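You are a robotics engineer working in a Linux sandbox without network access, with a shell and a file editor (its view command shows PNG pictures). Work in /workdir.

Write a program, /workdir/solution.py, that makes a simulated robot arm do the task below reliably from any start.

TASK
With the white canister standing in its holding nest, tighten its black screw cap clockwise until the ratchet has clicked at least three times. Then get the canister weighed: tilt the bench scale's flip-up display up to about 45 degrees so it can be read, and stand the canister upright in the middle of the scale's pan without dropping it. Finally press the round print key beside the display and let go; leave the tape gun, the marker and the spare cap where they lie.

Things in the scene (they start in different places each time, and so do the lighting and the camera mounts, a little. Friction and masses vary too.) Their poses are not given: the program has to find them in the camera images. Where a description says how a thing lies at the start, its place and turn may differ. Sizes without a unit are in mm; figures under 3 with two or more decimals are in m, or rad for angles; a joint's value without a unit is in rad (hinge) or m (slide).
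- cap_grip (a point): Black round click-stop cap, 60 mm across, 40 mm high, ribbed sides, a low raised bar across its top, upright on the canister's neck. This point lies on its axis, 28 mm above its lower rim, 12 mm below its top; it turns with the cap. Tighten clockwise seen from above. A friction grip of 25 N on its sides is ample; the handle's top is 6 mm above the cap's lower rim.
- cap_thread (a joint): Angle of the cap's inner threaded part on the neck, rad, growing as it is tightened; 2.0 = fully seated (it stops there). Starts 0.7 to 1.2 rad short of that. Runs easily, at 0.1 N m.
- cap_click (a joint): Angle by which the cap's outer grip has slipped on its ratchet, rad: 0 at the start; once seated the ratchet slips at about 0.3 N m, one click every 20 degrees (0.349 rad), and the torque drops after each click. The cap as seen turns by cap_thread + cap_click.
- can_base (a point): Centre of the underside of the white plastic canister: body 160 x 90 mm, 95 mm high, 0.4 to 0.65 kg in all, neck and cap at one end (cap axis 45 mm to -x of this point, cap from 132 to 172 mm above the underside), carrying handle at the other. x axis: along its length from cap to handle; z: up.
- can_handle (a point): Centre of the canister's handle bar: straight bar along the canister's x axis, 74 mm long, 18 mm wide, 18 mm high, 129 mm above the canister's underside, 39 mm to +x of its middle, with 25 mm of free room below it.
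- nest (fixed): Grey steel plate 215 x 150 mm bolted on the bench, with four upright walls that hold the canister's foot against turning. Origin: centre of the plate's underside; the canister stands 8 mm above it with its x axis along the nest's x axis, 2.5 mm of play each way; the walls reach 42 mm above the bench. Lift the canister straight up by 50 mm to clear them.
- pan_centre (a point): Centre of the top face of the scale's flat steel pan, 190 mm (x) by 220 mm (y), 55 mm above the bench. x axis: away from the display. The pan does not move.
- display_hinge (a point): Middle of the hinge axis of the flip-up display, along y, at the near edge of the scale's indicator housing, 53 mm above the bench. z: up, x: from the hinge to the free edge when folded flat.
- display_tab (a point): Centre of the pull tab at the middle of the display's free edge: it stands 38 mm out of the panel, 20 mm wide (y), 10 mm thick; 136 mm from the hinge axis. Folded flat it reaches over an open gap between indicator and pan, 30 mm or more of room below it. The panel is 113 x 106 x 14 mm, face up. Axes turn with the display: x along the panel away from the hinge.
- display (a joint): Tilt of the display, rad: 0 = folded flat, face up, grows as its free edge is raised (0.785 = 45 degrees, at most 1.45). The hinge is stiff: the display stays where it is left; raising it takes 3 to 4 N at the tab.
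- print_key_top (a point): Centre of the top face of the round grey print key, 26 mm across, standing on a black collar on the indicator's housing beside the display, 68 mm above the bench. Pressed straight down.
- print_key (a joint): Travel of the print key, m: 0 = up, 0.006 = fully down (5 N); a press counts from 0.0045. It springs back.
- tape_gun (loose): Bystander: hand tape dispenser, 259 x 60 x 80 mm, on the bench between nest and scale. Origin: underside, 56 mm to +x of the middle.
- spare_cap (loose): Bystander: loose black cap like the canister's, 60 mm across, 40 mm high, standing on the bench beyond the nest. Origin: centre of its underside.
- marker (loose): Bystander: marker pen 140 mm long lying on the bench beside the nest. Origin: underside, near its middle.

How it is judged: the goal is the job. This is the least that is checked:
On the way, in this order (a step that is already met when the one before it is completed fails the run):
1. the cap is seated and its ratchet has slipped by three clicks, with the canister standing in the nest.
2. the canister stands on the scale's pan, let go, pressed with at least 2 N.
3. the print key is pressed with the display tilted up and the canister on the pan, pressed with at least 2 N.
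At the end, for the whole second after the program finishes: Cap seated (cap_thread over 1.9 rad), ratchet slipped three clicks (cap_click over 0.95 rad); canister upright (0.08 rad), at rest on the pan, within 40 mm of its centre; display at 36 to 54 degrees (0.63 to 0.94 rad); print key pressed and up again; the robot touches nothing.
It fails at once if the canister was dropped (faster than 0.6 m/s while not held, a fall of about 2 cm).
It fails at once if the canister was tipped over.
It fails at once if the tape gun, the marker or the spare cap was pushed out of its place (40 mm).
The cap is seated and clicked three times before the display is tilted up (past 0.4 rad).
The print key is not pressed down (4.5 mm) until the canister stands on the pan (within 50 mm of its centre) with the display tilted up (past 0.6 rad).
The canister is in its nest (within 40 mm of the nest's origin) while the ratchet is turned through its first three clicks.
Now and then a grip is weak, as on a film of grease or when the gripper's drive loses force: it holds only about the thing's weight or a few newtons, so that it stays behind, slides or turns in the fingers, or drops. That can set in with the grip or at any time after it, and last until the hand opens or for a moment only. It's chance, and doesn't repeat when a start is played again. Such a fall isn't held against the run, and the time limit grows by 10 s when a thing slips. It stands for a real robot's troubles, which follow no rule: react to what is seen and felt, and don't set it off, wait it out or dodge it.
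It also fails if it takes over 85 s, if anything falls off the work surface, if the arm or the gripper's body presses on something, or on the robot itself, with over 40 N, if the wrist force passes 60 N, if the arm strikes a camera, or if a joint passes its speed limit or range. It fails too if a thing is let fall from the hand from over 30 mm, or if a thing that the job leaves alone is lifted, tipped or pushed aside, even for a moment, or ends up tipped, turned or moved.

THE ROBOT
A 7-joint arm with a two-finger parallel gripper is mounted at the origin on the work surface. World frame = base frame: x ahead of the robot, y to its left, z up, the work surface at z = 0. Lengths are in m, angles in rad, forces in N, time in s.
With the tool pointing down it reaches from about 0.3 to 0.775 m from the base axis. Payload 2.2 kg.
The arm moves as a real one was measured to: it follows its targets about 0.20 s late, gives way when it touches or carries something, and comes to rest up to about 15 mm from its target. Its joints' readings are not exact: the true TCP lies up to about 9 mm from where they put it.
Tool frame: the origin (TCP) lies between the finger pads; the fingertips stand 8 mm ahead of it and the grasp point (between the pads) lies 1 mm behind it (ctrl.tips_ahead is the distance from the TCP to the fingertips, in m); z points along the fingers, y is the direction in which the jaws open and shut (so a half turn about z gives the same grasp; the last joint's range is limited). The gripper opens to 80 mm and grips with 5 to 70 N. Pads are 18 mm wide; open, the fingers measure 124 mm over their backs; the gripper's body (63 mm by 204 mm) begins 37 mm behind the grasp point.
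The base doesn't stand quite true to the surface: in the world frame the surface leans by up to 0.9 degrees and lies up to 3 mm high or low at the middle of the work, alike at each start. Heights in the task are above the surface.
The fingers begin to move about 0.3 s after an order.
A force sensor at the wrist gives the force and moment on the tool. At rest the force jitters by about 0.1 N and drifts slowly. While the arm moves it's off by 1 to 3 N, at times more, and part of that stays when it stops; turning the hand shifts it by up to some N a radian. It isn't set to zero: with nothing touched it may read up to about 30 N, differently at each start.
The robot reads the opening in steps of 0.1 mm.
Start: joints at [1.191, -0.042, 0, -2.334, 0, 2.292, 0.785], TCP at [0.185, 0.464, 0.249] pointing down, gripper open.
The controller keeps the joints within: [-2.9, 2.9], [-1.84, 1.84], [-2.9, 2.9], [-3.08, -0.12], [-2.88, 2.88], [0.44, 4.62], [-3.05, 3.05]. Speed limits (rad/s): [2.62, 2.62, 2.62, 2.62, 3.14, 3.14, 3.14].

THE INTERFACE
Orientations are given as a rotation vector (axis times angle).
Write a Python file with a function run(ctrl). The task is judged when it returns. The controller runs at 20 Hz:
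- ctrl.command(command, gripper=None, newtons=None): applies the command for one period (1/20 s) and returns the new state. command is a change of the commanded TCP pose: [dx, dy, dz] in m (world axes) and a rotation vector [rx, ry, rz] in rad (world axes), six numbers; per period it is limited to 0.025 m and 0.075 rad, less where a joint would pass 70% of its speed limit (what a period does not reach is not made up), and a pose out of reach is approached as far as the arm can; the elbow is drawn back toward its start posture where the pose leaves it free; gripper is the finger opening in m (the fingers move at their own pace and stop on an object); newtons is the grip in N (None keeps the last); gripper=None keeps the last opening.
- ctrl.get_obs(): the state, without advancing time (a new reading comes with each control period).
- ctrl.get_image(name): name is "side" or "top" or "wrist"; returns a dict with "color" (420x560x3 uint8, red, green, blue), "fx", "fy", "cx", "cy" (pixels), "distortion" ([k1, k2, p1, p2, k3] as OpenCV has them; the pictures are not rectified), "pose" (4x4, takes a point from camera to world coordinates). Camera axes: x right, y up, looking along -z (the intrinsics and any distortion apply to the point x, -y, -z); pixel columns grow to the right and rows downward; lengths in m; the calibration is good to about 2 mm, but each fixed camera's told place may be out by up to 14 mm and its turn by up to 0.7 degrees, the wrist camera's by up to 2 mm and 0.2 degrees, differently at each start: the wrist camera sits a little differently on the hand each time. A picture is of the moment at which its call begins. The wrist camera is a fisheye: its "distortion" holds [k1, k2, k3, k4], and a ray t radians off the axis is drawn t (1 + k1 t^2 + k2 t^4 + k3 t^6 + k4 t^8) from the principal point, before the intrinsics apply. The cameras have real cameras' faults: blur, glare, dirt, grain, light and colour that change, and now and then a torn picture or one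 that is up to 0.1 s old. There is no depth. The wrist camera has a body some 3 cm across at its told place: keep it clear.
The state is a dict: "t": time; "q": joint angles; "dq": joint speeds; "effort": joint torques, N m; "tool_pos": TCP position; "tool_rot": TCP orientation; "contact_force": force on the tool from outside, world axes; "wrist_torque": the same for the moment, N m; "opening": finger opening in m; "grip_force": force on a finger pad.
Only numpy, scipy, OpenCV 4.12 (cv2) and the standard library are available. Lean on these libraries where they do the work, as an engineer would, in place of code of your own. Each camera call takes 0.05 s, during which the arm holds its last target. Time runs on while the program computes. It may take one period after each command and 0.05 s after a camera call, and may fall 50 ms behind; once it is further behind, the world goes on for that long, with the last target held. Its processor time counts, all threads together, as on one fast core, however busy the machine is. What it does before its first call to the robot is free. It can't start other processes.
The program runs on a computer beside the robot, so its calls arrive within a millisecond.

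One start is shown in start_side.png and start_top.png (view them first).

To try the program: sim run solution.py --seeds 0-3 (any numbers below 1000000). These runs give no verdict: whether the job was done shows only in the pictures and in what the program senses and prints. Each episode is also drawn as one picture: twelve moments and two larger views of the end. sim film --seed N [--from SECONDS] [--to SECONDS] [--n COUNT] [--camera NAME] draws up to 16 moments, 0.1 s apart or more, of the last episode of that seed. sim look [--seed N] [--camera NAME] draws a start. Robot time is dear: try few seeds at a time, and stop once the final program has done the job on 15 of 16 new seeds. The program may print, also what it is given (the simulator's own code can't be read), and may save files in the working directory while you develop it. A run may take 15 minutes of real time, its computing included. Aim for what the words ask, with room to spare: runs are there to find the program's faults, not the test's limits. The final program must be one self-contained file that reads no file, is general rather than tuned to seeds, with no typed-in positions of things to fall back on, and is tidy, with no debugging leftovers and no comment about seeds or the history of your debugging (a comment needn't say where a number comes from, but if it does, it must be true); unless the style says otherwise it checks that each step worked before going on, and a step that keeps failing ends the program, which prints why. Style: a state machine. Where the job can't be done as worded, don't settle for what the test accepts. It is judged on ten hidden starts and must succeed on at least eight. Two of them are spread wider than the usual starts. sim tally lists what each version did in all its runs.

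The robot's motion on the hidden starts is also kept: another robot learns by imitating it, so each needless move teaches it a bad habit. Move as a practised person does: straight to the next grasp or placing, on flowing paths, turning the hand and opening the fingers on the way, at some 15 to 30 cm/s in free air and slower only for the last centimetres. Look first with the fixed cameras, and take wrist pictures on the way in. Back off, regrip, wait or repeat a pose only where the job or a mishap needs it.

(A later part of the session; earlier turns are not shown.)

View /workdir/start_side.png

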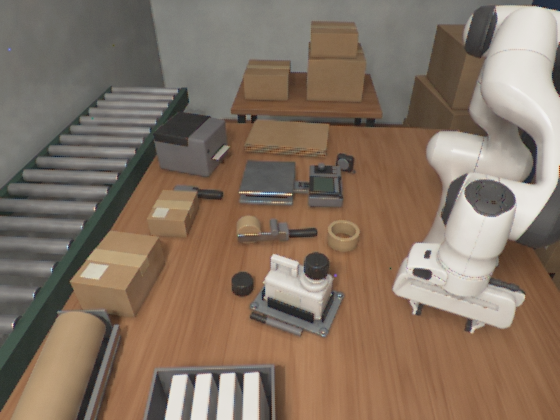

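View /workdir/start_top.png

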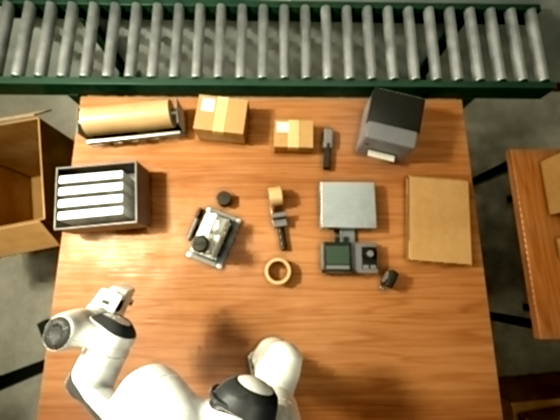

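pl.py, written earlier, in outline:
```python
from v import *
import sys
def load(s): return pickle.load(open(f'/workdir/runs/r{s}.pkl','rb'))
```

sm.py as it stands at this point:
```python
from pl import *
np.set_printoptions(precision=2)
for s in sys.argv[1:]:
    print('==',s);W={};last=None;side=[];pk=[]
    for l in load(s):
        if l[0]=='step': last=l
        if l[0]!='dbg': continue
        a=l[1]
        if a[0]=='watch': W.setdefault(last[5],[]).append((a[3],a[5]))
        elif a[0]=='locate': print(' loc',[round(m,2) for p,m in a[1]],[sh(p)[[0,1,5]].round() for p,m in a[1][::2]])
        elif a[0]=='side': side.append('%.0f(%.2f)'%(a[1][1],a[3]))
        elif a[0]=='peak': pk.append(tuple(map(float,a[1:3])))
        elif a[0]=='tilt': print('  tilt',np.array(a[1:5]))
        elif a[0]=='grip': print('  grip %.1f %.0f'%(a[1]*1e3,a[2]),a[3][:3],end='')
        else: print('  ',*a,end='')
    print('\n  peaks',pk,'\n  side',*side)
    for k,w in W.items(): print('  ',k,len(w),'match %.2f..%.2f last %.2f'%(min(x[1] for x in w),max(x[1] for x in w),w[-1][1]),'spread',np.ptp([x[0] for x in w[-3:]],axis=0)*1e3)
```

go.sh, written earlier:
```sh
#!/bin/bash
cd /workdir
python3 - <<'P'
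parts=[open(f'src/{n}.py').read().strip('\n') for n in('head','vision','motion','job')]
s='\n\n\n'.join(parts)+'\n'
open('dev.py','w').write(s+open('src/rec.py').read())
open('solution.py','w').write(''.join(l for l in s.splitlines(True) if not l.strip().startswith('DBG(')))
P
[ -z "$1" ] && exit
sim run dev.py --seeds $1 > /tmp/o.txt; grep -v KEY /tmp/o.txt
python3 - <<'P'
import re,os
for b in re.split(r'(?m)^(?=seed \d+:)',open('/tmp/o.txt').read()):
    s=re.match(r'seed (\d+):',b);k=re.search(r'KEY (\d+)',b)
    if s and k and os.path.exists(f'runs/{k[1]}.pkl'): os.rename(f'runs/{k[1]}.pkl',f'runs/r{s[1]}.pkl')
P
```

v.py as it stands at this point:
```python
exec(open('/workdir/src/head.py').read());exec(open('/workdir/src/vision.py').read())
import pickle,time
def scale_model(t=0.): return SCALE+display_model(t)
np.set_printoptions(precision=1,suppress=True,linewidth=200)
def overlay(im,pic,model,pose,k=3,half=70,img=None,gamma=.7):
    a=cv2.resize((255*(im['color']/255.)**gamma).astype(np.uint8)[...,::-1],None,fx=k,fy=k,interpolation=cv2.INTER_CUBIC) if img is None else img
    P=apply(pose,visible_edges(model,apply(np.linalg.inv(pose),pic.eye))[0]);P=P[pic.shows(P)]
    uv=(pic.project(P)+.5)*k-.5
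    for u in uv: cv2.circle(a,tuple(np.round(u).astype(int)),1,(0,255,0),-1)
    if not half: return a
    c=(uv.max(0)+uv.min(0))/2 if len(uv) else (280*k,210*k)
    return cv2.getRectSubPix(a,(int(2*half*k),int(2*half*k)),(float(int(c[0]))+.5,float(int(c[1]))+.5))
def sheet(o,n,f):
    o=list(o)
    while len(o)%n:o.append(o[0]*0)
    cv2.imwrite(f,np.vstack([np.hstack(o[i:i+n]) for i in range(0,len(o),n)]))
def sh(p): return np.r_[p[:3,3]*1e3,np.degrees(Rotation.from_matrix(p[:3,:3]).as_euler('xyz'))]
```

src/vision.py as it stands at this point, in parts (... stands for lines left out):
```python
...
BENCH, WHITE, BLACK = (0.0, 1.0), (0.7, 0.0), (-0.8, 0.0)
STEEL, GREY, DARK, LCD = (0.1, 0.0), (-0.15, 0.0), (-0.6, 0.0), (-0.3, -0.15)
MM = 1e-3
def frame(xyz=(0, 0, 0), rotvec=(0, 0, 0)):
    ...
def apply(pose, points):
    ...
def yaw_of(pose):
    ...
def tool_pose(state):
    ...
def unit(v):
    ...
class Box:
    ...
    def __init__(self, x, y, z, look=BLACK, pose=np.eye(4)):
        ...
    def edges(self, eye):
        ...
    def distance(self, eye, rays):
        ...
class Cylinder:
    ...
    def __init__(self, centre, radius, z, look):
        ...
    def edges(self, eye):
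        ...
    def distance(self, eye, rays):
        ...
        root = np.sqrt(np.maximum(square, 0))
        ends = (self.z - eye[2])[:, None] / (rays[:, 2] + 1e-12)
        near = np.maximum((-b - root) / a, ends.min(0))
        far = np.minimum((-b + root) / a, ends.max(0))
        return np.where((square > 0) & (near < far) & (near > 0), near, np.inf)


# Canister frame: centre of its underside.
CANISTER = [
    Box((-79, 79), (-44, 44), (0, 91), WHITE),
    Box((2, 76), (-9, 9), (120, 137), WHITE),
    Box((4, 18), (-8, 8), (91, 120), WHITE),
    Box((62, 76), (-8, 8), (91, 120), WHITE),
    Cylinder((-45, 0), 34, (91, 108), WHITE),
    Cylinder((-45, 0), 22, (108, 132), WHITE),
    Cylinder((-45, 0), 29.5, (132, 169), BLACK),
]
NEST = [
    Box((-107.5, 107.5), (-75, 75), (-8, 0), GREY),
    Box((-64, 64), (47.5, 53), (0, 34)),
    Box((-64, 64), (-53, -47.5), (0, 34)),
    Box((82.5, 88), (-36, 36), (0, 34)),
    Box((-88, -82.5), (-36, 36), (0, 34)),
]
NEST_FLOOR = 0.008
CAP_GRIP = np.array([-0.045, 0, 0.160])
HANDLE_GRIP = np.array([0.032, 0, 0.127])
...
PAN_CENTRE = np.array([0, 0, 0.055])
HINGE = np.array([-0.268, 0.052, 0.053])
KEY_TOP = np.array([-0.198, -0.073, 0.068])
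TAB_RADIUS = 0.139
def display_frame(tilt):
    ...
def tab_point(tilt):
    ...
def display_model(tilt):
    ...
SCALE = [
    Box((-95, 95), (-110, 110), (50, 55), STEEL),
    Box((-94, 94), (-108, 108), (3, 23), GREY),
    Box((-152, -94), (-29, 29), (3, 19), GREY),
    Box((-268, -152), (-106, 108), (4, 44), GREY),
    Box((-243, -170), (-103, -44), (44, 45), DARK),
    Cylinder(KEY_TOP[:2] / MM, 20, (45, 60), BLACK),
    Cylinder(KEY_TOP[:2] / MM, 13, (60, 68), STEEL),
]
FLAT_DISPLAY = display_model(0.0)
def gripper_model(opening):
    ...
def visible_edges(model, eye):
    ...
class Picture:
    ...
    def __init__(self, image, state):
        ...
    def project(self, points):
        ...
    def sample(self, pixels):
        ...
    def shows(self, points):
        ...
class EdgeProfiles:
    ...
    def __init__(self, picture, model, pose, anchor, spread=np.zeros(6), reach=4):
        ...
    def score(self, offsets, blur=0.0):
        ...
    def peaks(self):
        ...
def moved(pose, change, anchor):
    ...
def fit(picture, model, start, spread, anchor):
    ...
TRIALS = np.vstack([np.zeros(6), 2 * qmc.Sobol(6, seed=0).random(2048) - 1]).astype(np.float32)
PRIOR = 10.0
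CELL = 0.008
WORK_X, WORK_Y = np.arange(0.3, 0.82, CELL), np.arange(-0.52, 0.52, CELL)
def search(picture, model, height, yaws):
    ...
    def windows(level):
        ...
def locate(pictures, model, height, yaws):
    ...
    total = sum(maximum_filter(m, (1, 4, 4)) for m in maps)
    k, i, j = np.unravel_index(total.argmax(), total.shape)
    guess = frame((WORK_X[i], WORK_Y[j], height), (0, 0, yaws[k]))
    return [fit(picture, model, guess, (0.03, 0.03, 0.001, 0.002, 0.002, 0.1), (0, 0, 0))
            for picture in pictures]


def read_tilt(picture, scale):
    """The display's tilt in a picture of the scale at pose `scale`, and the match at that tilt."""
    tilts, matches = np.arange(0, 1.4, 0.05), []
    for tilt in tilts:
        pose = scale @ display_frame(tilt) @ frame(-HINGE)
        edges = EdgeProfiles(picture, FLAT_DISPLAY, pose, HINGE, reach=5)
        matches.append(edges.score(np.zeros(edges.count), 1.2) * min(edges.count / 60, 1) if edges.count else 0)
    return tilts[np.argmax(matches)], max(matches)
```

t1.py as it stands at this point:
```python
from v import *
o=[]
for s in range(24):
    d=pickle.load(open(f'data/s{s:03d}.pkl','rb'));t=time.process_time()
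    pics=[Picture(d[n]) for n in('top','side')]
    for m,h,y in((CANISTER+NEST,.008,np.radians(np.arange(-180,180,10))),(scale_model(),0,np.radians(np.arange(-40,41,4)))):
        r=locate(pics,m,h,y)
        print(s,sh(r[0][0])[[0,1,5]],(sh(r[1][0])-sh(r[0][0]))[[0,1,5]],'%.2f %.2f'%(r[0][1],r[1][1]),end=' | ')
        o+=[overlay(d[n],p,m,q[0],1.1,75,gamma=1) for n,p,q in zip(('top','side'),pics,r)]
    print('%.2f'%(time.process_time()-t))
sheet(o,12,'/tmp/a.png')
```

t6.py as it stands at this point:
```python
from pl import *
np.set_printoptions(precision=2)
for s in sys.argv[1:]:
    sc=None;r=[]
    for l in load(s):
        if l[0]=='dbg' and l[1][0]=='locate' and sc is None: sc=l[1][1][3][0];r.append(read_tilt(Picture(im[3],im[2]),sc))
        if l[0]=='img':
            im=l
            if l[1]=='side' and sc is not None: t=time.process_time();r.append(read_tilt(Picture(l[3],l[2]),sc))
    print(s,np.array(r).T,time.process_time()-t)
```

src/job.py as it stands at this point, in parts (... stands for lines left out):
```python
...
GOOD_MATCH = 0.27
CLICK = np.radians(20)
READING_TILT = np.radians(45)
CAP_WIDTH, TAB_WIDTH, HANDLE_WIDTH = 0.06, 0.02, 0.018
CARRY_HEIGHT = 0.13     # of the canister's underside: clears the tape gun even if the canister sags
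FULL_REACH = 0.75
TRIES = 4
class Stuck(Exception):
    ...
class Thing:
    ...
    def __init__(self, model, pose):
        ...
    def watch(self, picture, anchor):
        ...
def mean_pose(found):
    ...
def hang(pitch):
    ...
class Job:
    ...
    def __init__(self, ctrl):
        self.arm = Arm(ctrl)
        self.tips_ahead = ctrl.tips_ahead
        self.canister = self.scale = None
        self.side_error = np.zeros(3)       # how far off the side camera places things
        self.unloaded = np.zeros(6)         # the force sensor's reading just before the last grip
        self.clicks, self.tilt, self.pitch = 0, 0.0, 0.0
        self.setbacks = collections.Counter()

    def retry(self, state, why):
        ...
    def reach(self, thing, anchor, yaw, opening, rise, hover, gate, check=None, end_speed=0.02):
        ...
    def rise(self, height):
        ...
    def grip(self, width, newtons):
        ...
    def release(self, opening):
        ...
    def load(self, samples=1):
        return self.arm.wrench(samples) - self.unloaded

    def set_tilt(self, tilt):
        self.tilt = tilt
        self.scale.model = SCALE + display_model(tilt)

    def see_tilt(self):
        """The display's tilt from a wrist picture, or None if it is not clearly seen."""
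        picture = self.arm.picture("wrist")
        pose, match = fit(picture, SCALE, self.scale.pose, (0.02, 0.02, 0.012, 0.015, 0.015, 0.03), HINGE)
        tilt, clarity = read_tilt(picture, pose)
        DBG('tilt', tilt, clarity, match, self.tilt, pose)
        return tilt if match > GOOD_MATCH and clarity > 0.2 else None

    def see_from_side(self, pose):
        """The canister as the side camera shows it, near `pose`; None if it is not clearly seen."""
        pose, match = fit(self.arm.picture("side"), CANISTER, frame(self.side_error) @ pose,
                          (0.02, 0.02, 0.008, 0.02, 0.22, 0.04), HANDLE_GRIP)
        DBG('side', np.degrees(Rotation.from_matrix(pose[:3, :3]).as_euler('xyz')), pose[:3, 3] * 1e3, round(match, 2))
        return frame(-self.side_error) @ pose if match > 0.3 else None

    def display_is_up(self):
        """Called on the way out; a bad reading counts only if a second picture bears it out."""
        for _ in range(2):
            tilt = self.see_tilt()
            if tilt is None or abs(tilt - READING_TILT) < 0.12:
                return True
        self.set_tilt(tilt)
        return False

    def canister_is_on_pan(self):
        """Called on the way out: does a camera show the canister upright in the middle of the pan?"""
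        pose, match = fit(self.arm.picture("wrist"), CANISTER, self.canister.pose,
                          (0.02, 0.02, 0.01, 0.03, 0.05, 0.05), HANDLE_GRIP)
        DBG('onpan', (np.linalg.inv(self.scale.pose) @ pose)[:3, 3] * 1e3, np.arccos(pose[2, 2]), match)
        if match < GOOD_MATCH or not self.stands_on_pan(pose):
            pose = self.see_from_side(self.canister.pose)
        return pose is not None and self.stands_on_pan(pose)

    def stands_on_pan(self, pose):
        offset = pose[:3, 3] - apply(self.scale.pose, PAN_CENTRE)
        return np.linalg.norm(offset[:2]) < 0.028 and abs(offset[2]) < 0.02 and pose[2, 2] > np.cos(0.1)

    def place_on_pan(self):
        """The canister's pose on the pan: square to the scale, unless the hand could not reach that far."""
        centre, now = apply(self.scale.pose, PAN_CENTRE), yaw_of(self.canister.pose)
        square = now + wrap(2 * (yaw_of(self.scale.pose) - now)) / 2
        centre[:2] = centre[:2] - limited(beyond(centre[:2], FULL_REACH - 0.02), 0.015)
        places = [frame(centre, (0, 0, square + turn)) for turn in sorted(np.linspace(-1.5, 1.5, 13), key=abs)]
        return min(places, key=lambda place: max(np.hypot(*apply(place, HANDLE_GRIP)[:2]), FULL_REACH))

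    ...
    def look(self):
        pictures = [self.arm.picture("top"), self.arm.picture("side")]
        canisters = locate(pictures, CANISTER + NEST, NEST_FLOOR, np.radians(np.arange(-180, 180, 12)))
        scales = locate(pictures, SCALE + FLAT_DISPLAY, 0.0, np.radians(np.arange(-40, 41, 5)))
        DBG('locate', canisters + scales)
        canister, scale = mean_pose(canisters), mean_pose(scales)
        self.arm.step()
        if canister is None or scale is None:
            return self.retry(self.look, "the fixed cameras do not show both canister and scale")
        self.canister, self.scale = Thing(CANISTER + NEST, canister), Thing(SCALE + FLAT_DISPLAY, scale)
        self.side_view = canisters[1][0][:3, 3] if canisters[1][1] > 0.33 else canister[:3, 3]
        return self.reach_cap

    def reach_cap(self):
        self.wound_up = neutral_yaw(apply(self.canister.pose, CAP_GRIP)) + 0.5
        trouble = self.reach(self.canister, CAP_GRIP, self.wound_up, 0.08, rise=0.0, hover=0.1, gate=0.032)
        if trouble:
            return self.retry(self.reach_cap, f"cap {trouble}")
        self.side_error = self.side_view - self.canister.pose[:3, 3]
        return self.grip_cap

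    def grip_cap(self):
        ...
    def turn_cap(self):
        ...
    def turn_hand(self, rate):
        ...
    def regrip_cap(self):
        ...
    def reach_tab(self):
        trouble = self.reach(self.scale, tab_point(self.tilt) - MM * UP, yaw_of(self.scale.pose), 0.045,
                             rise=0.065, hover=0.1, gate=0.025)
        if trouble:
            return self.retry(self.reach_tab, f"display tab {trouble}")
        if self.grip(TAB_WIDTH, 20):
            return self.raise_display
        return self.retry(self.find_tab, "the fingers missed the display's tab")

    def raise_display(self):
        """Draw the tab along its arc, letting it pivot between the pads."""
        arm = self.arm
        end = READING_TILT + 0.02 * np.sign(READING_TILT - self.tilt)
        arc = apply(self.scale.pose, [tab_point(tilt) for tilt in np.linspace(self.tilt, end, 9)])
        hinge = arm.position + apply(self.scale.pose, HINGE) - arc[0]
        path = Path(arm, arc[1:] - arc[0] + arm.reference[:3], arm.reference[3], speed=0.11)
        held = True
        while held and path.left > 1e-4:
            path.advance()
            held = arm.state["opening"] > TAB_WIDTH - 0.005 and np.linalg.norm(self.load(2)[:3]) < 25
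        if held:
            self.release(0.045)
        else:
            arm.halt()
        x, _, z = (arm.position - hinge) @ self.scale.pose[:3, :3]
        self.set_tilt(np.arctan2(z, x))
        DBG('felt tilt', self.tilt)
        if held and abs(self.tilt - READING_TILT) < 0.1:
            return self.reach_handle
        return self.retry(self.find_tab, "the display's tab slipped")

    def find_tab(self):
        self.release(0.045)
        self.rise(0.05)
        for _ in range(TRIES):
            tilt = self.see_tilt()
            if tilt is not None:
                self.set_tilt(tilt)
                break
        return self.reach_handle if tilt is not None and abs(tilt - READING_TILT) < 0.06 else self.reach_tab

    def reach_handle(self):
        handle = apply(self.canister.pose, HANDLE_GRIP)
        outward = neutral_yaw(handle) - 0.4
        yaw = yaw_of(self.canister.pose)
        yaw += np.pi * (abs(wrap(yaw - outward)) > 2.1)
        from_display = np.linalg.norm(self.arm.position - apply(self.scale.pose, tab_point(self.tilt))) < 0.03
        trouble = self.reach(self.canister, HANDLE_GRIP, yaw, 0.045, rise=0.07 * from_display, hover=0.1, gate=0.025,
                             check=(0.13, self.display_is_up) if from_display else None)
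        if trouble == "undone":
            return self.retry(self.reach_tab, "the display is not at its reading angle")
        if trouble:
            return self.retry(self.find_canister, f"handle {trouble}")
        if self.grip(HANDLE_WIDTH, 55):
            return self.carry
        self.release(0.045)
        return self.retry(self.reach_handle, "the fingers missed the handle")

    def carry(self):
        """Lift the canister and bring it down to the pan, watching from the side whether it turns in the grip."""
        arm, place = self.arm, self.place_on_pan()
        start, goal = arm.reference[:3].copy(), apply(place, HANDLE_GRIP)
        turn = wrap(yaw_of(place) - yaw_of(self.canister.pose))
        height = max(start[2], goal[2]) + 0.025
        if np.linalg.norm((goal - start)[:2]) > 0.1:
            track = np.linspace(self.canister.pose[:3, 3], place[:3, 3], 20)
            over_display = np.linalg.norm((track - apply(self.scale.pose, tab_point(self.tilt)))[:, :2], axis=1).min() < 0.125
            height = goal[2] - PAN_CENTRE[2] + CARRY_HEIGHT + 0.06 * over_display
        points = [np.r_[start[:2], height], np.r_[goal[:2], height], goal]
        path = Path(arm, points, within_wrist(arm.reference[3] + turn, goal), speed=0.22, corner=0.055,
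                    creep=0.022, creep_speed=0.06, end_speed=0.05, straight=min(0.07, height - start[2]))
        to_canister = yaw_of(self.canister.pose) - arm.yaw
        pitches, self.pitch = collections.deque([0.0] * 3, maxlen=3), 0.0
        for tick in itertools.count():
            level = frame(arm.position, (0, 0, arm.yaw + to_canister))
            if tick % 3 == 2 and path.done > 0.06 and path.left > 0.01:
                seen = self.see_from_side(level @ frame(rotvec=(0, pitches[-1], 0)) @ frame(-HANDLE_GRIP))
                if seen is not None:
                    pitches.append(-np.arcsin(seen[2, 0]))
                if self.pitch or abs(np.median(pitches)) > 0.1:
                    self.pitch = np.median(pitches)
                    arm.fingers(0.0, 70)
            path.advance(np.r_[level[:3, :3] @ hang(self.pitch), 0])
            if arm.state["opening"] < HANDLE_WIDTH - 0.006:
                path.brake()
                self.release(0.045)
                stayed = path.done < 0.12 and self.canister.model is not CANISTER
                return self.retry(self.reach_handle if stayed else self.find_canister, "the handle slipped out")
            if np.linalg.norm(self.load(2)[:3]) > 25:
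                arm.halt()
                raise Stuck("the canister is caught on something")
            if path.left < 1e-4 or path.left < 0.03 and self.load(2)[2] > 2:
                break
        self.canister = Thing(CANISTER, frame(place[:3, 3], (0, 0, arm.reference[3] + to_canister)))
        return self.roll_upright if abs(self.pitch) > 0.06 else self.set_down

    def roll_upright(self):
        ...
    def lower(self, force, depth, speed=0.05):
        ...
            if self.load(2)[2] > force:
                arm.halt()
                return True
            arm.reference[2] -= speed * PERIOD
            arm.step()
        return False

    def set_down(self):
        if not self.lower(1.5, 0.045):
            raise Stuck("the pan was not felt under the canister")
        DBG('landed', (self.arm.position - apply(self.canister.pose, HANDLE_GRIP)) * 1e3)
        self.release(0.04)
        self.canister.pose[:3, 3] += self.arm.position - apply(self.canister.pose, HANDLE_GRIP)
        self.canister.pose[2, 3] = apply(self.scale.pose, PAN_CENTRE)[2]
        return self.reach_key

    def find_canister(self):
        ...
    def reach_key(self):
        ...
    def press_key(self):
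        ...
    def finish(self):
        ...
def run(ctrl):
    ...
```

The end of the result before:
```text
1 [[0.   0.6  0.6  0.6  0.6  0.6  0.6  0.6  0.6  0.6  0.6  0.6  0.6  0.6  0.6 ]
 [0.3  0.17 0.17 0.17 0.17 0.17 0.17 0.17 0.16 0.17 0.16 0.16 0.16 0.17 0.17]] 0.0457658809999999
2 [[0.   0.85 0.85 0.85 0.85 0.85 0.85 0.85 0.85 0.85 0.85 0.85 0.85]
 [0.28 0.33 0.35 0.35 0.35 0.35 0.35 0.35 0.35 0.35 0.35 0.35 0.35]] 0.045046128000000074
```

```bash
cd /workdir; cat > t7.py <<'E'
from pl import *
np.set_printoptions(precision=2);o=[]
for s in sys.argv[1:]:
    L=load(s);sc=[l for l in L if l[0]=='dbg' and l[1][0]=='locate'][0][1][1][3][0]
    I=[l for l in L if l[0]=='img' and l[1]=='side']
    for l,t in((I[0],0),(I[2],.79)):
        p=Picture(l[3],l[2]);o.append(overlay(l[3],p,display_model(t),sc,8,40))
        print(np.array([(lambda e:e.score(np.zeros(e.count),.8))(EdgeProfiles(p,scale_model(t),sc,HINGE)) for t in np.arange(0,1.3,.05)]))
sheet(o,2,'/tmp/a.png')
E
python3 t7.py 1 2
```

View /tmp/a.png

```text
[0.5  0.48 0.46 0.44 0.42 0.41 0.4  0.39 0.38 0.38 0.37 0.37 0.37 0.41 0.43 0.43 0.44 0.45 0.45 0.45 0.45 0.45 0.45 0.44 0.43 0.41]
[0.39 0.39 0.39 0.41 0.42 0.42 0.43 0.44 0.44 0.45 0.45 0.46 0.48 0.5  0.5  0.51 0.49 0.46 0.45 0.45 0.45 0.45 0.45 0.45 0.44 0.4 ]
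[0.53 0.53 0.51 0.49 0.49 0.49 0.49 0.47 0.47 0.46 0.45 0.44 0.42 0.42 0.41 0.4  0.39 0.41 0.43 0.42 0.42 0.42 0.42 0.43 0.44 0.45]
[0.31 0.31 0.3  0.3  0.31 0.31 0.32 0.31 0.33 0.34 0.35 0.35 0.37 0.38 0.41 0.43 0.45 0.45 0.42 0.38 0.36 0.34 0.32 0.31 0.3  0.31]
```

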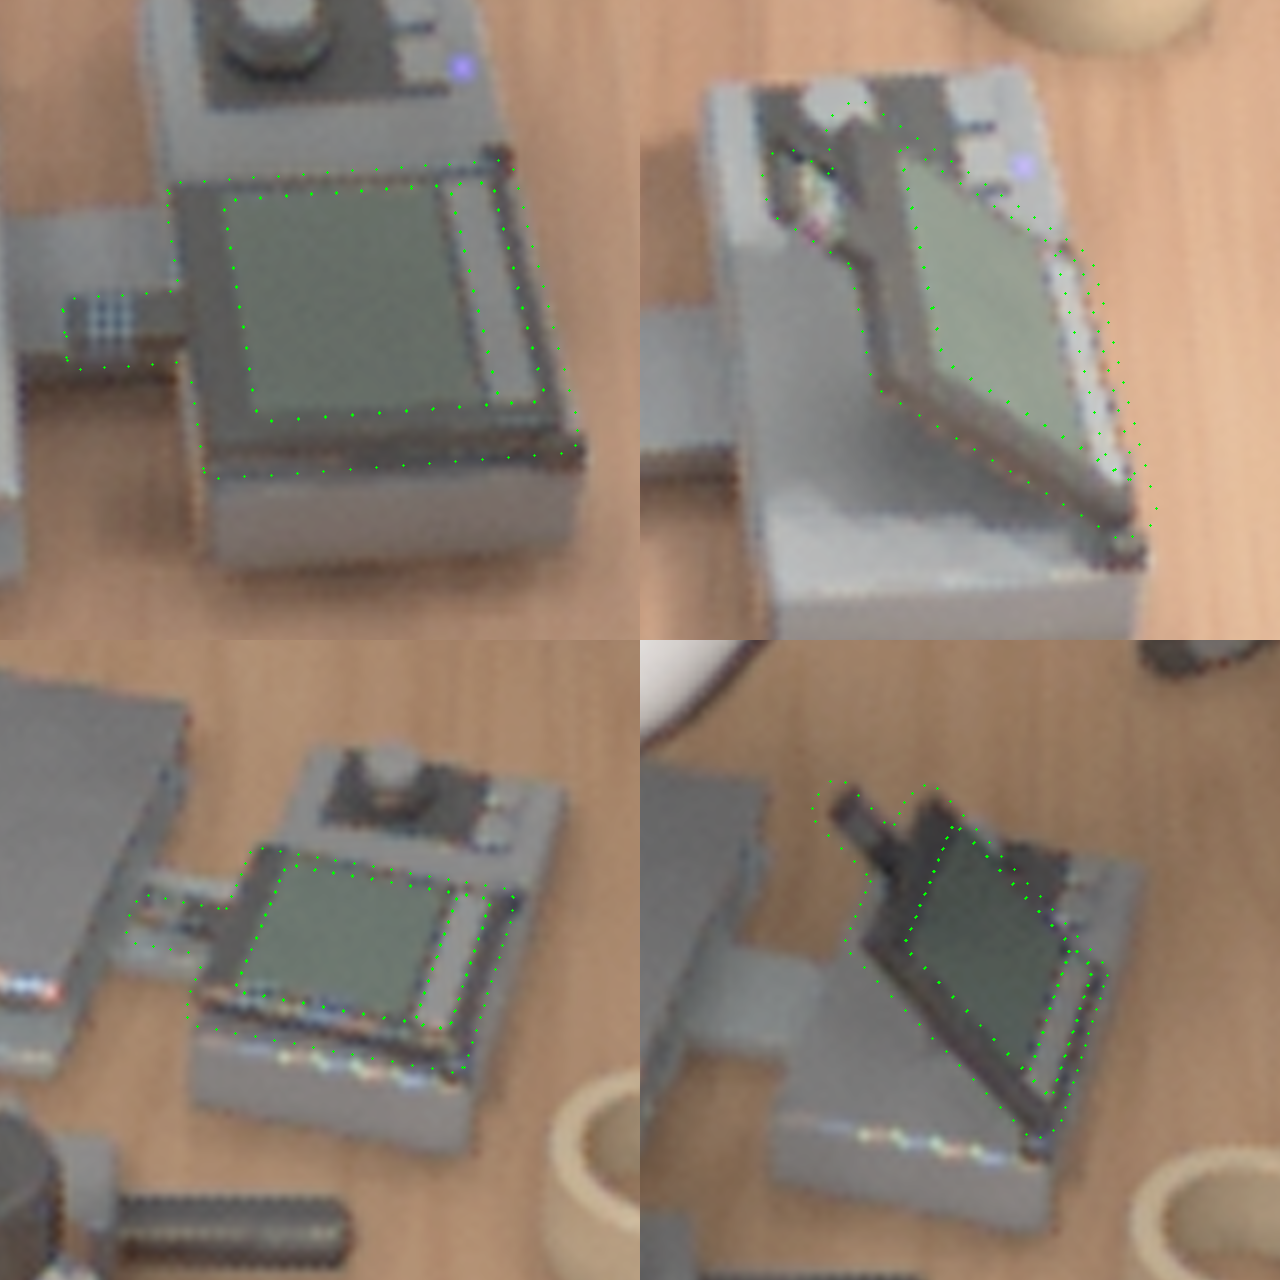

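```bash
cd /workdir; python3 - <<'E'
s=open('src/vision.py').read()
a=s.index("def read_tilt")
s=s[:a]+'''def read_tilt(picture, scale):
    """The display's tilt in a picture of the scale near pose `scale`, and the match at that tilt."""
    model = FLAT_DISPLAY + [Backdrop(HOUSING)]
    trials = TRIALS[:256] * (0.006, 0.006, 0.004, 0, 0.04, 0)
    best = (0.0, 0.0)
    for tilt in np.arange(0, 1.3, 0.08):
        edges = EdgeProfiles(picture, model, scale @ display_frame(tilt) @ frame(-HINGE), HINGE, reach=9)
        if edges.count:
            matches = edges.score(trials @ edges.jacobian.T, 0.6) * min(edges.count / 80, 1)
            best = max(best, (matches.max(), max(tilt - trials[matches.argmax(), 4], 0)))
    return best[::-1]
'''
s=s.replace("# Canister frame:",'''class Backdrop:
    """What lies behind a model, if it is not the bench."""

    def __init__(self, look):
        self.look = look

    def edges(self, eye):
        return np.zeros((0, 3)), np.zeros((0, 3))

    def distance(self, eye, rays):
        return np.full(len(rays), 5.0)


# Canister frame:''').replace("MM = 1e-3","HOUSING = (-0.1, 0.2)\nMM = 1e-3")
open('src/vision.py','w').write(s)
E
sed -i "s/if l\[1\]=='side' and sc is not None: t=/if l[1]=='side' and sc is not None: t=/" t6.py; cat >> t6.py <<'E'
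    for l in load(s):
        if l[0]=='img': im=l
        if l[0]=='dbg' and l[1][0]=='tilt': print('wrist',read_tilt(Picture(im[3],im[2]),l[1][5]))
r=[]
for s in range(24):
    d=pickle.load(open(f'data/s{s:03d}.pkl','rb'));pics=[Picture(d[n],d['obs']) for n in('top','side')]
    r.append(read_tilt(pics[1],locate(pics,scale_model(),0,np.radians(np.arange(-15,16,5)))[1][0]))
print(np.array(r).T)
E
python3 t6.py 1 2
```

```text
1 [[0.06 0.81 0.81 0.82 0.82 0.82 0.81 0.82 0.82 0.81 0.82 0.81 0.81 0.81 0.81]
 [0.42 0.3  0.3  0.3  0.29 0.29 0.29 0.29 0.29 0.29 0.28 0.28 0.28 0.28 0.28]] 0.03560021199999985
wrist (np.float64(0.8086952859163284), np.float64(0.3458010361326616))
2 [[0.03 0.83 0.83 0.83 0.83 0.83 0.83 0.83 0.83 0.83 0.83 0.83 0.83]
 [0.43 0.43 0.44 0.45 0.45 0.45 0.45 0.45 0.45 0.45 0.45 0.45 0.45]] 0.035385810000000184
wrist (np.float64(0.7966275498270989), np.float64(0.20593225197163229))
[[0.05 0.06 0.03 0.08 0.03 0.06 0.   0.02 0.08 0.03 0.03 0.05 0.07 0.04 0.02 0.   0.   0.06 0.05 0.01 0.01 0.04 0.05 0.05]
 [0.4  0.42 0.43 0.48 0.44 0.46 0.45 0.41 0.42 0.38 0.37 0.42 0.25 0.47 0.39 0.38 0.31 0.38 0.44 0.26 0.27 0.42 0.46 0.41]]
```

```bash
cd /workdir; python3 - <<'E'
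s=open('src/job.py').read()
a=s.index("    def see_tilt(self)");b=s.index("    def place_on_pan")
s=s[:a]+'''    def see_tilt(self):
        """The display's tilt from the side camera, else from the wrist; None if neither shows it clearly."""
        for camera, pose in (("side", self.scale_from_side), ("wrist", self.scale.pose)):
            tilt, match = read_tilt(self.arm.picture(camera), pose)
            DBG('tilt', tilt, match, camera == 'side', self.tilt, pose)
            if match > 0.24:
                return tilt
        return None

    def see_from_side(self, pose, spread):
        """The canister as the side camera shows it, near `pose`; None if it is not clearly seen."""
        error = frame(self.scale_from_side[:3, 3] - self.scale.pose[:3, 3])
        pose, match = fit(self.arm.picture("side"), CANISTER, error @ pose, spread, HANDLE_GRIP)
        DBG('side', np.degrees(Rotation.from_matrix(pose[:3, :3]).as_euler('xyz')), pose[:3, 3] * 1e3, round(match, 2))
        return np.linalg.inv(error) @ pose if match > 0.33 else None

    def canister_is_on_pan(self):
        """Does it stand in the middle of the pan? If the side camera cannot tell, the landing's feel decides."""
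        pose = self.see_from_side(self.canister.pose, (0.03, 0.02, 0.002, 0.01, 0.04, 0.08))
        if pose is None:
            return self.landed_level
        DBG('onpan', (np.linalg.inv(self.scale.pose) @ pose)[:3, 3] * 1e3)
        return np.linalg.norm((pose[:3, 3] - apply(self.scale.pose, PAN_CENTRE))[:2]) < 0.03

'''+s[b:]
s=s.replace("        self.side_error = np.zeros(3)       # how far off the side camera places things\n","        self.scale_from_side = None         # the scale as the side camera places it, with that camera's error\n        self.wound_up = None                # the hand's yaw at the start of a turn of the cap\n        self.landed_level = False\n")
s=s.replace("        self.side_view = canisters[1][0][:3, 3] if canisters[1][1] > 0.33 else canister[:3, 3]\n","        self.scale_from_side = scales[1][0] if scales[1][1] > 0.33 else scale\n")
s=s.replace("        self.side_error = self.side_view - self.canister.pose[:3, 3]\n","")
a=s.index("        if held:\n            self.release(0.045)");b=s.index("    def reach_handle")
s=s[:a]+'''        if not held:
            arm.halt()
        arm.fingers(0.045)
        arm.step(trim=False)
        seen = self.see_tilt() if held else None
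        self.release(0.045)
        x, _, z = (arm.position - hinge) @ self.scale.pose[:3, :3]
        felt = np.arctan2(z, x)
        DBG('felt tilt', felt)
        self.set_tilt(felt)
        if held and abs(felt - READING_TILT) < 0.1 and (seen is None or abs(seen - READING_TILT) < 0.12):
            return self.reach_handle
        return self.retry(self.find_tab, "the display's tab slipped")

    def find_tab(self):
        self.release(0.045)
        self.rise(0.04)
        tilt = self.see_tilt()
        if tilt is None:
            self.set_tilt(max(self.tilt - 0.12, 0.0))
            return self.reach_tab
        self.set_tilt(tilt)
        return self.reach_handle if abs(tilt - READING_TILT) < 0.06 else self.reach_tab

'''+s[b:]
a=s.index("        from_display = ");b=s.index("        if trouble:\n            return self.retry(self.find_canister")
s=s[:a]+'''        rise = max(handle[2] + 0.085 - self.arm.position[2], 0.0)
        trouble = self.reach(self.canister, HANDLE_GRIP, yaw, 0.045, rise=rise, hover=0.1, gate=0.025)
'''+s[b:]
s=s.replace("frame(-HANDLE_GRIP))\n                if seen","frame(-HANDLE_GRIP),\n                                          (0.02, 0.02, 0.008, 0.02, 0.22, 0.04))\n                if seen").replace("abs(np.median(pitches)) > 0.1:","abs(np.median(pitches)) > 0.14:")
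a=s.index("        DBG('landed'");b=s.index("        return self.reach_key\n\n    def find_canister")
s=s[:a]+'''        above = arm.position[2] - apply(self.canister.pose, HANDLE_GRIP)[2]
        DBG('landed', (self.arm.position - apply(self.canister.pose, HANDLE_GRIP)) * 1e3)
        if above > 0.008:       # it slid or turned a little in the grip: let it settle flat before letting go
            arm.fingers(0.0, 8)
            self.lower(7.0, above + 0.01, speed=0.03)
        offset = arm.position - apply(self.canister.pose, HANDLE_GRIP)
        self.landed_level = np.linalg.norm(offset) < 0.015
        self.canister.pose[:2, 3] += offset[:2]
        self.release(0.04)
'''+s[b:]
s=s.replace("    def set_down(self):\n","    def set_down(self):\n        arm = self.arm\n")
open('src/job.py','w').write(s)
E
./go.sh 3-8 | grep -vE '^ +[0-9.]+ s  (look|reach_cap|grip_cap|turn_cap|raise_display|set_down|press_key)|printed|drawn'; python3 sm.py 3 4 5 6 7 8; python3 pl.py 4 >/dev/null
```

View /tmp/a.png

```text
seed 3: ran (24.95 s, 0.65 s of it while the program computed)
  peaks (forces smoothed over 0.04 s; joint_speed as a share of its limit): {'wrist_N': 16.12, 'joint_speed': 0.4}
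      7.7 s  reach_tab
     12.6 s  reach_handle
     16.1 s  carry
     19.6 s  reach_key
     23.6 s  finish
    Done: cap clicked tight, display up, canister on the pan, print key pressed.
seed 4: ran (32.91 s, 1.66 s of it while the program computed)
  peaks (forces smoothed over 0.04 s; joint_speed as a share of its limit): {'wrist_N': 15.44, 'joint_speed': 0.44}
      6.7 s  reach_tab
     12.1 s  reach_handle
     15.8 s  carry
             the handle slipped out
     17.0 s  find_canister
             the canister is not seen standing anywhere
     18.6 s  find_canister
     20.3 s  reach_handle
     23.1 s  carry
     27.7 s  reach_key
     31.6 s  finish
    Done: cap clicked tight, display up, canister on the pan, print key pressed.
seed 5: ran (28.52 s, 0.47 s of it while the program computed)
  peaks (forces smoothed over 0.04 s; joint_speed as a share of its limit): {'wrist_N': 15.85, 'joint_speed': 0.4}
      6.6 s  reach_tab
     11.8 s  reach_handle
     15.5 s  carry
             the handle slipped out
     16.7 s  reach_handle
     18.4 s  carry
     23.3 s  reach_key
     27.2 s  finish
    Done: cap clicked tight, display up, canister on the pan, print key pressed.
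seed 6: ran (27.93 s, 0.68 s of it while the program computed)
  peaks (forces smoothed over 0.04 s; joint_speed as a share of its limit): {'wrist_N': 13.58, 'joint_speed': 0.43}
      8.6 s  reach_tab
     14.2 s  reach_handle
     18.2 s  carry
     22.6 s  reach_key
     26.6 s  finish
    Done: cap clicked tight, display up, canister on the pan, print key pressed.
seed 7: ran (26.87 s, 0.68 s of it while the program computed)
  peaks (forces smoothed over 0.04 s; joint_speed as a share of its limit): {'wrist_N': 15.69, 'joint_speed': 0.37}
      6.5 s  reach_tab
     11.7 s  reach_handle
     15.2 s  carry
     19.9 s  reach_key
             the print key did not go down
     23.5 s  reach_key
     25.6 s  finish
    Done: cap clicked tight, display up, canister on the pan, print key pressed.
seed 8: ran (26.88 s, 0.88 s of it while the program computed)
  peaks (forces smoothed over 0.04 s; joint_speed as a share of its limit): {'wrist_N': 15.12, 'joint_speed': 0.36}
      6.7 s  reach_tab
     12.5 s  reach_handle
     16.6 s  carry
     21.6 s  reach_key
     25.6 s  finish
    Done: cap clicked tight, display up, canister on the pan, print key pressed.
6 run
== 3
 loc [0.64, 0.57, 0.56, 0.57] [array([ 472., -156.,    1.]), array([610., 179.,  -7.])]
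  grip 59.0 30 [-3.49  0.97  4.73]  grip 19.8 20 [ 1.47 -1.61  1.24]  tilt [0.76 0.3  1.   0.  ]
   felt tilt 0.781211844299585  grip 17.6 55 [-2.17  0.52  4.76]   landed [ 0.59 -1.72  5.5 ]   onpan [ 2.28 -4.91 54.26]   key [ -0.41  -1.31 -11.38] [-6.28 -2.63 16.97 -0.38  1.35  0.01]
  peaks [(0.88, 0.39), (1.23, 0.57), (1.58, 0.53), (1.93, 0.55)] 
  side -2(0.62) -2(0.67) -2(0.64) -2(0.62) -2(0.65) -2(0.63) -1(0.62) -1(0.59) -1(0.49) -3(0.47) 1(0.43) -1(0.47)
   reach_cap/reach 9 match 0.54..0.59 last 0.57 spread [0.71 1.16 0.88]
   reach_tab/reach 8 match 0.50..0.58 last 0.58 spread [0.2  1.39 0.96]
   reach_handle/reach 9 match 0.50..0.59 last 0.51 spread [0.08 2.32 0.71]
   reach_key/reach 10 match 0.43..0.56 last 0.43 spread [1.02 2.56 4.88]
== 4
 loc [0.64, 0.47, 0.62, 0.56] [array([563., 313., -24.]), array([ 656., -243.,   -8.])]
  grip 59.0 30 [-3.99 -1.93  4.81]  grip 19.8 20 [0.98 1.92 1.15]  tilt [0.8  0.36 1.   0.  ]
   felt tilt 0.7788656958191826  grip 17.7 55 [-0.67  0.7   1.95] loc [0.3, 0.31] [array([486., 369., 118.])]
 loc [0.63, 0.43] [array([564., 317., -25.])]
  grip 17.7 55 [-0.1  -0.12  1.08]   landed [1.47 2.66 2.07]   onpan [ 9.51 -0.99 54.66]   key [-0.49  2.49 -5.67] [-4.78  4.06 12.63  0.78  1.03  0.05]
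  peaks [(1.17, 0.44), (1.53, 0.59), (1.83, 0.31), (2.22, 0.66)] 
  side -1(0.44) -1(0.43) -2(0.44) -2(0.51) -1(0.51) -2(0.44) -0(0.48) -2(0.42) -4(0.41) -2(0.45) -1(0.46) 4(0.48) 0(0.37) 5(0.31) -2(0.35) -2(0.38) -3(0.46) -0(0.45)
   reach_cap/reach 9 match 0.55..0.59 last 0.55 spread [0.88 0.48 4.07]
   reach_tab/reach 8 match 0.38..0.54 last 0.54 spread [0.5  1.32 1.85]
   reach_handle/reach 16 match 0.30..0.59 last 0.40 spread [ 8.88  5.31 11.12]
   reach_key/reach 10 match 0.32..0.58 last 0.43 spread [0.51 2.8  0.85]
== 5
 loc [0.48, 0.64, 0.59, 0.61] [array([613., 225.,  24.]), array([ 636., -306.,   -6.])]
  grip 59.0 30 [-2.02  0.07  4.01]  grip 19.8 20 [1.56 1.8  0.91]  tilt [0.76 0.4  1.   0.  ]
   felt tilt 0.7807039168560883  grip 17.7 55 [-1.83  1.25  1.3 ]  grip 17.7 55 [-2.15  1.03  4.64]   landed [1.35 3.37 9.27]   onpan [ 2.78 -7.09 54.7 ]   key [ 0.09  1.71 -5.78] [-4.61  3.03 13.38  0.7   0.92  0.03]
  peaks [(0.88, 0.33), (1.18, 0.34), (1.58, 0.59), (1.93, 0.53)] 
  side -1(0.61) -3(0.65) -3(0.61) -3(0.60) -3(0.57) -2(0.53) -1(0.50) -3(0.59) -2(0.65) -3(0.65) -2(0.67) -3(0.63) -3(0.64) -3(0.55) -3(0.57) -3(0.66) -0(0.61)
   reach_cap/reach 9 match 0.60..0.68 last 0.63 spread [0.74 0.96 1.37]
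   reach_tab/reach 8 match 0.49..0.58 last 0.57 spread [0.53 0.15 1.33]
   reach_handle/reach 12 match 0.42..0.59 last 0.59 spread [0.51 0.9  1.22]
   carry/release 1 match 0.57..0.57 last 0.57 spread [0. 0. 0.]
   reach_key/reach 10 match 0.42..0.56 last 0.42 spread [0.17 2.42 1.64]
== 6
 loc [0.68, 0.62, 0.67, 0.61] [array([ 536., -323.,   -2.]), array([653., 208.,   9.])]
  grip 59.0 30 [-0.18  0.61  0.09]  grip 19.8 20 [ 1.18 -0.78  1.29]  tilt [0.67 0.3  1.   0.  ]
   felt tilt 0.7770929755838419  grip 17.6 55 [-1.38  2.66  4.36]   landed [ 0.97 -2.01  4.55]   onpan [ 3.59 -4.82 54.57]   key [ 1.6  -1.15 -8.08] [-6.55 -1.7  12.72 -0.37  1.24  0.03]
  peaks [(1.14, 0.35), (1.44, 0.31), (1.84, 0.55), (2.19, 0.4)] 
  side -1(0.57) -1(0.55) -1(0.57) -1(0.44) -1(0.53) -2(0.54) -1(0.51) -1(0.59) -1(0.55) -1(0.56) -1(0.51) 1(0.52) 0(0.53) 1(0.52) 1(0.47) 0(0.51) -0(0.47)
   reach_cap/reach 9 match 0.43..0.57 last 0.43 spread [1.85 4.89 4.01]
   reach_tab/reach 8 match 0.40..0.47 last 0.41 spread [1.72 1.32 1.38]
   reach_handle/reach 8 match 0.44..0.56 last 0.48 spread [1.42 2.84 1.25]
   reach_key/reach 10 match 0.34..0.48 last 0.38 spread [0.82 2.41 3.17]
== 7
 loc [0.59, 0.6, 0.63, 0.59] [array([562., 317., -21.]), array([ 672., -160.,    8.])]
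  grip 59.0 30 [-1.17 -0.43  2.14]  grip 20.0 20 [1.01 1.65 0.65]  tilt [0.81 0.33 1.   0.  ]
   felt tilt 0.7806287301951014  grip 17.7 55 [0.52 0.18 1.41]   landed [ 0.1   2.84 11.43]   onpan [ 2.1  -5.14 54.86]   key [-1.97  2.25  3.33] [-5.59  3.77 17.92  0.69  1.18  0.05]   key [-0.68  1.59 -8.29] [-3.73  2.86 12.93  0.52  0.86 -0.02]
  peaks [(1.02, 0.29), (1.33, 0.43), (1.68, 0.51), (2.03, 0.52)] 
  side -2(0.53) -6(0.52) -6(0.54) -5(0.57) -5(0.58) -6(0.58) -6(0.58) -5(0.60) -6(0.56) -5(0.56) -8(0.49) -8(0.51) -8(0.51) -8(0.61) -0(0.55)
   reach_cap/reach 9 match 0.49..0.55 last 0.53 spread [0.8  0.74 5.14]
   reach_tab/reach 8 match 0.46..0.60 last 0.55 spread [0.21 0.42 0.4 ]
   reach_handle/reach 9 match 0.47..0.58 last 0.49 spread [1.07 1.82 3.88]
   reach_key/reach 12 match 0.29..0.55 last 0.29 spread [ 0.64  0.65 11.71]
   advance 1 match 0.29..0.29 last 0.29 spread [0. 0. 0.]
== 8
 loc [0.62, 0.52, 0.63, 0.56] [array([549., 305.,   4.]), array([ 625., -342.,   -2.])]
  grip 59.0 30 [-1.55  0.1   3.18]  grip 20.0 20 [1.55 0.67 0.94]  tilt [0.76 0.34 1.   0.  ]
   felt tilt 0.7812917907021317  grip 17.7 55 [-0.85  1.42  3.1 ]   landed [1.7  2.25 3.76]   onpan [ 4.   -4.31 54.79]   key [-0.42  3.26 -7.81] [-3.87  4.76 14.96  0.97  0.91  0.01]
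  peaks [(1.03, 0.42), (1.33, 0.38), (1.68, 0.46), (2.03, 0.43)] 
  side -6(0.42) -1(0.38) -1(0.45) -0(0.52) -1(0.48) 2(0.51) 0(0.50) 1(0.53) 1(0.47) 0(0.46) -0(0.45) 0(0.52) -0(0.50) 3(0.44) 0(0.32) 0(0.31) 0(0.32) 0(0.37) -1(0.50) -0(0.51)
   reach_cap/reach 8 match 0.50..0.57 last 0.52 spread [1.85 1.08 0.63]
   reach_tab/reach 8 match 0.41..0.49 last 0.49 spread [0.25 1.22 1.51]
   reach_handle/reach 9 match 0.51..0.59 last 0.52 spread [0.65 1.64 7.88]
   reach_key/reach 10 match 0.38..0.52 last 0.42 spread [1.05 1.91 4.48]
```

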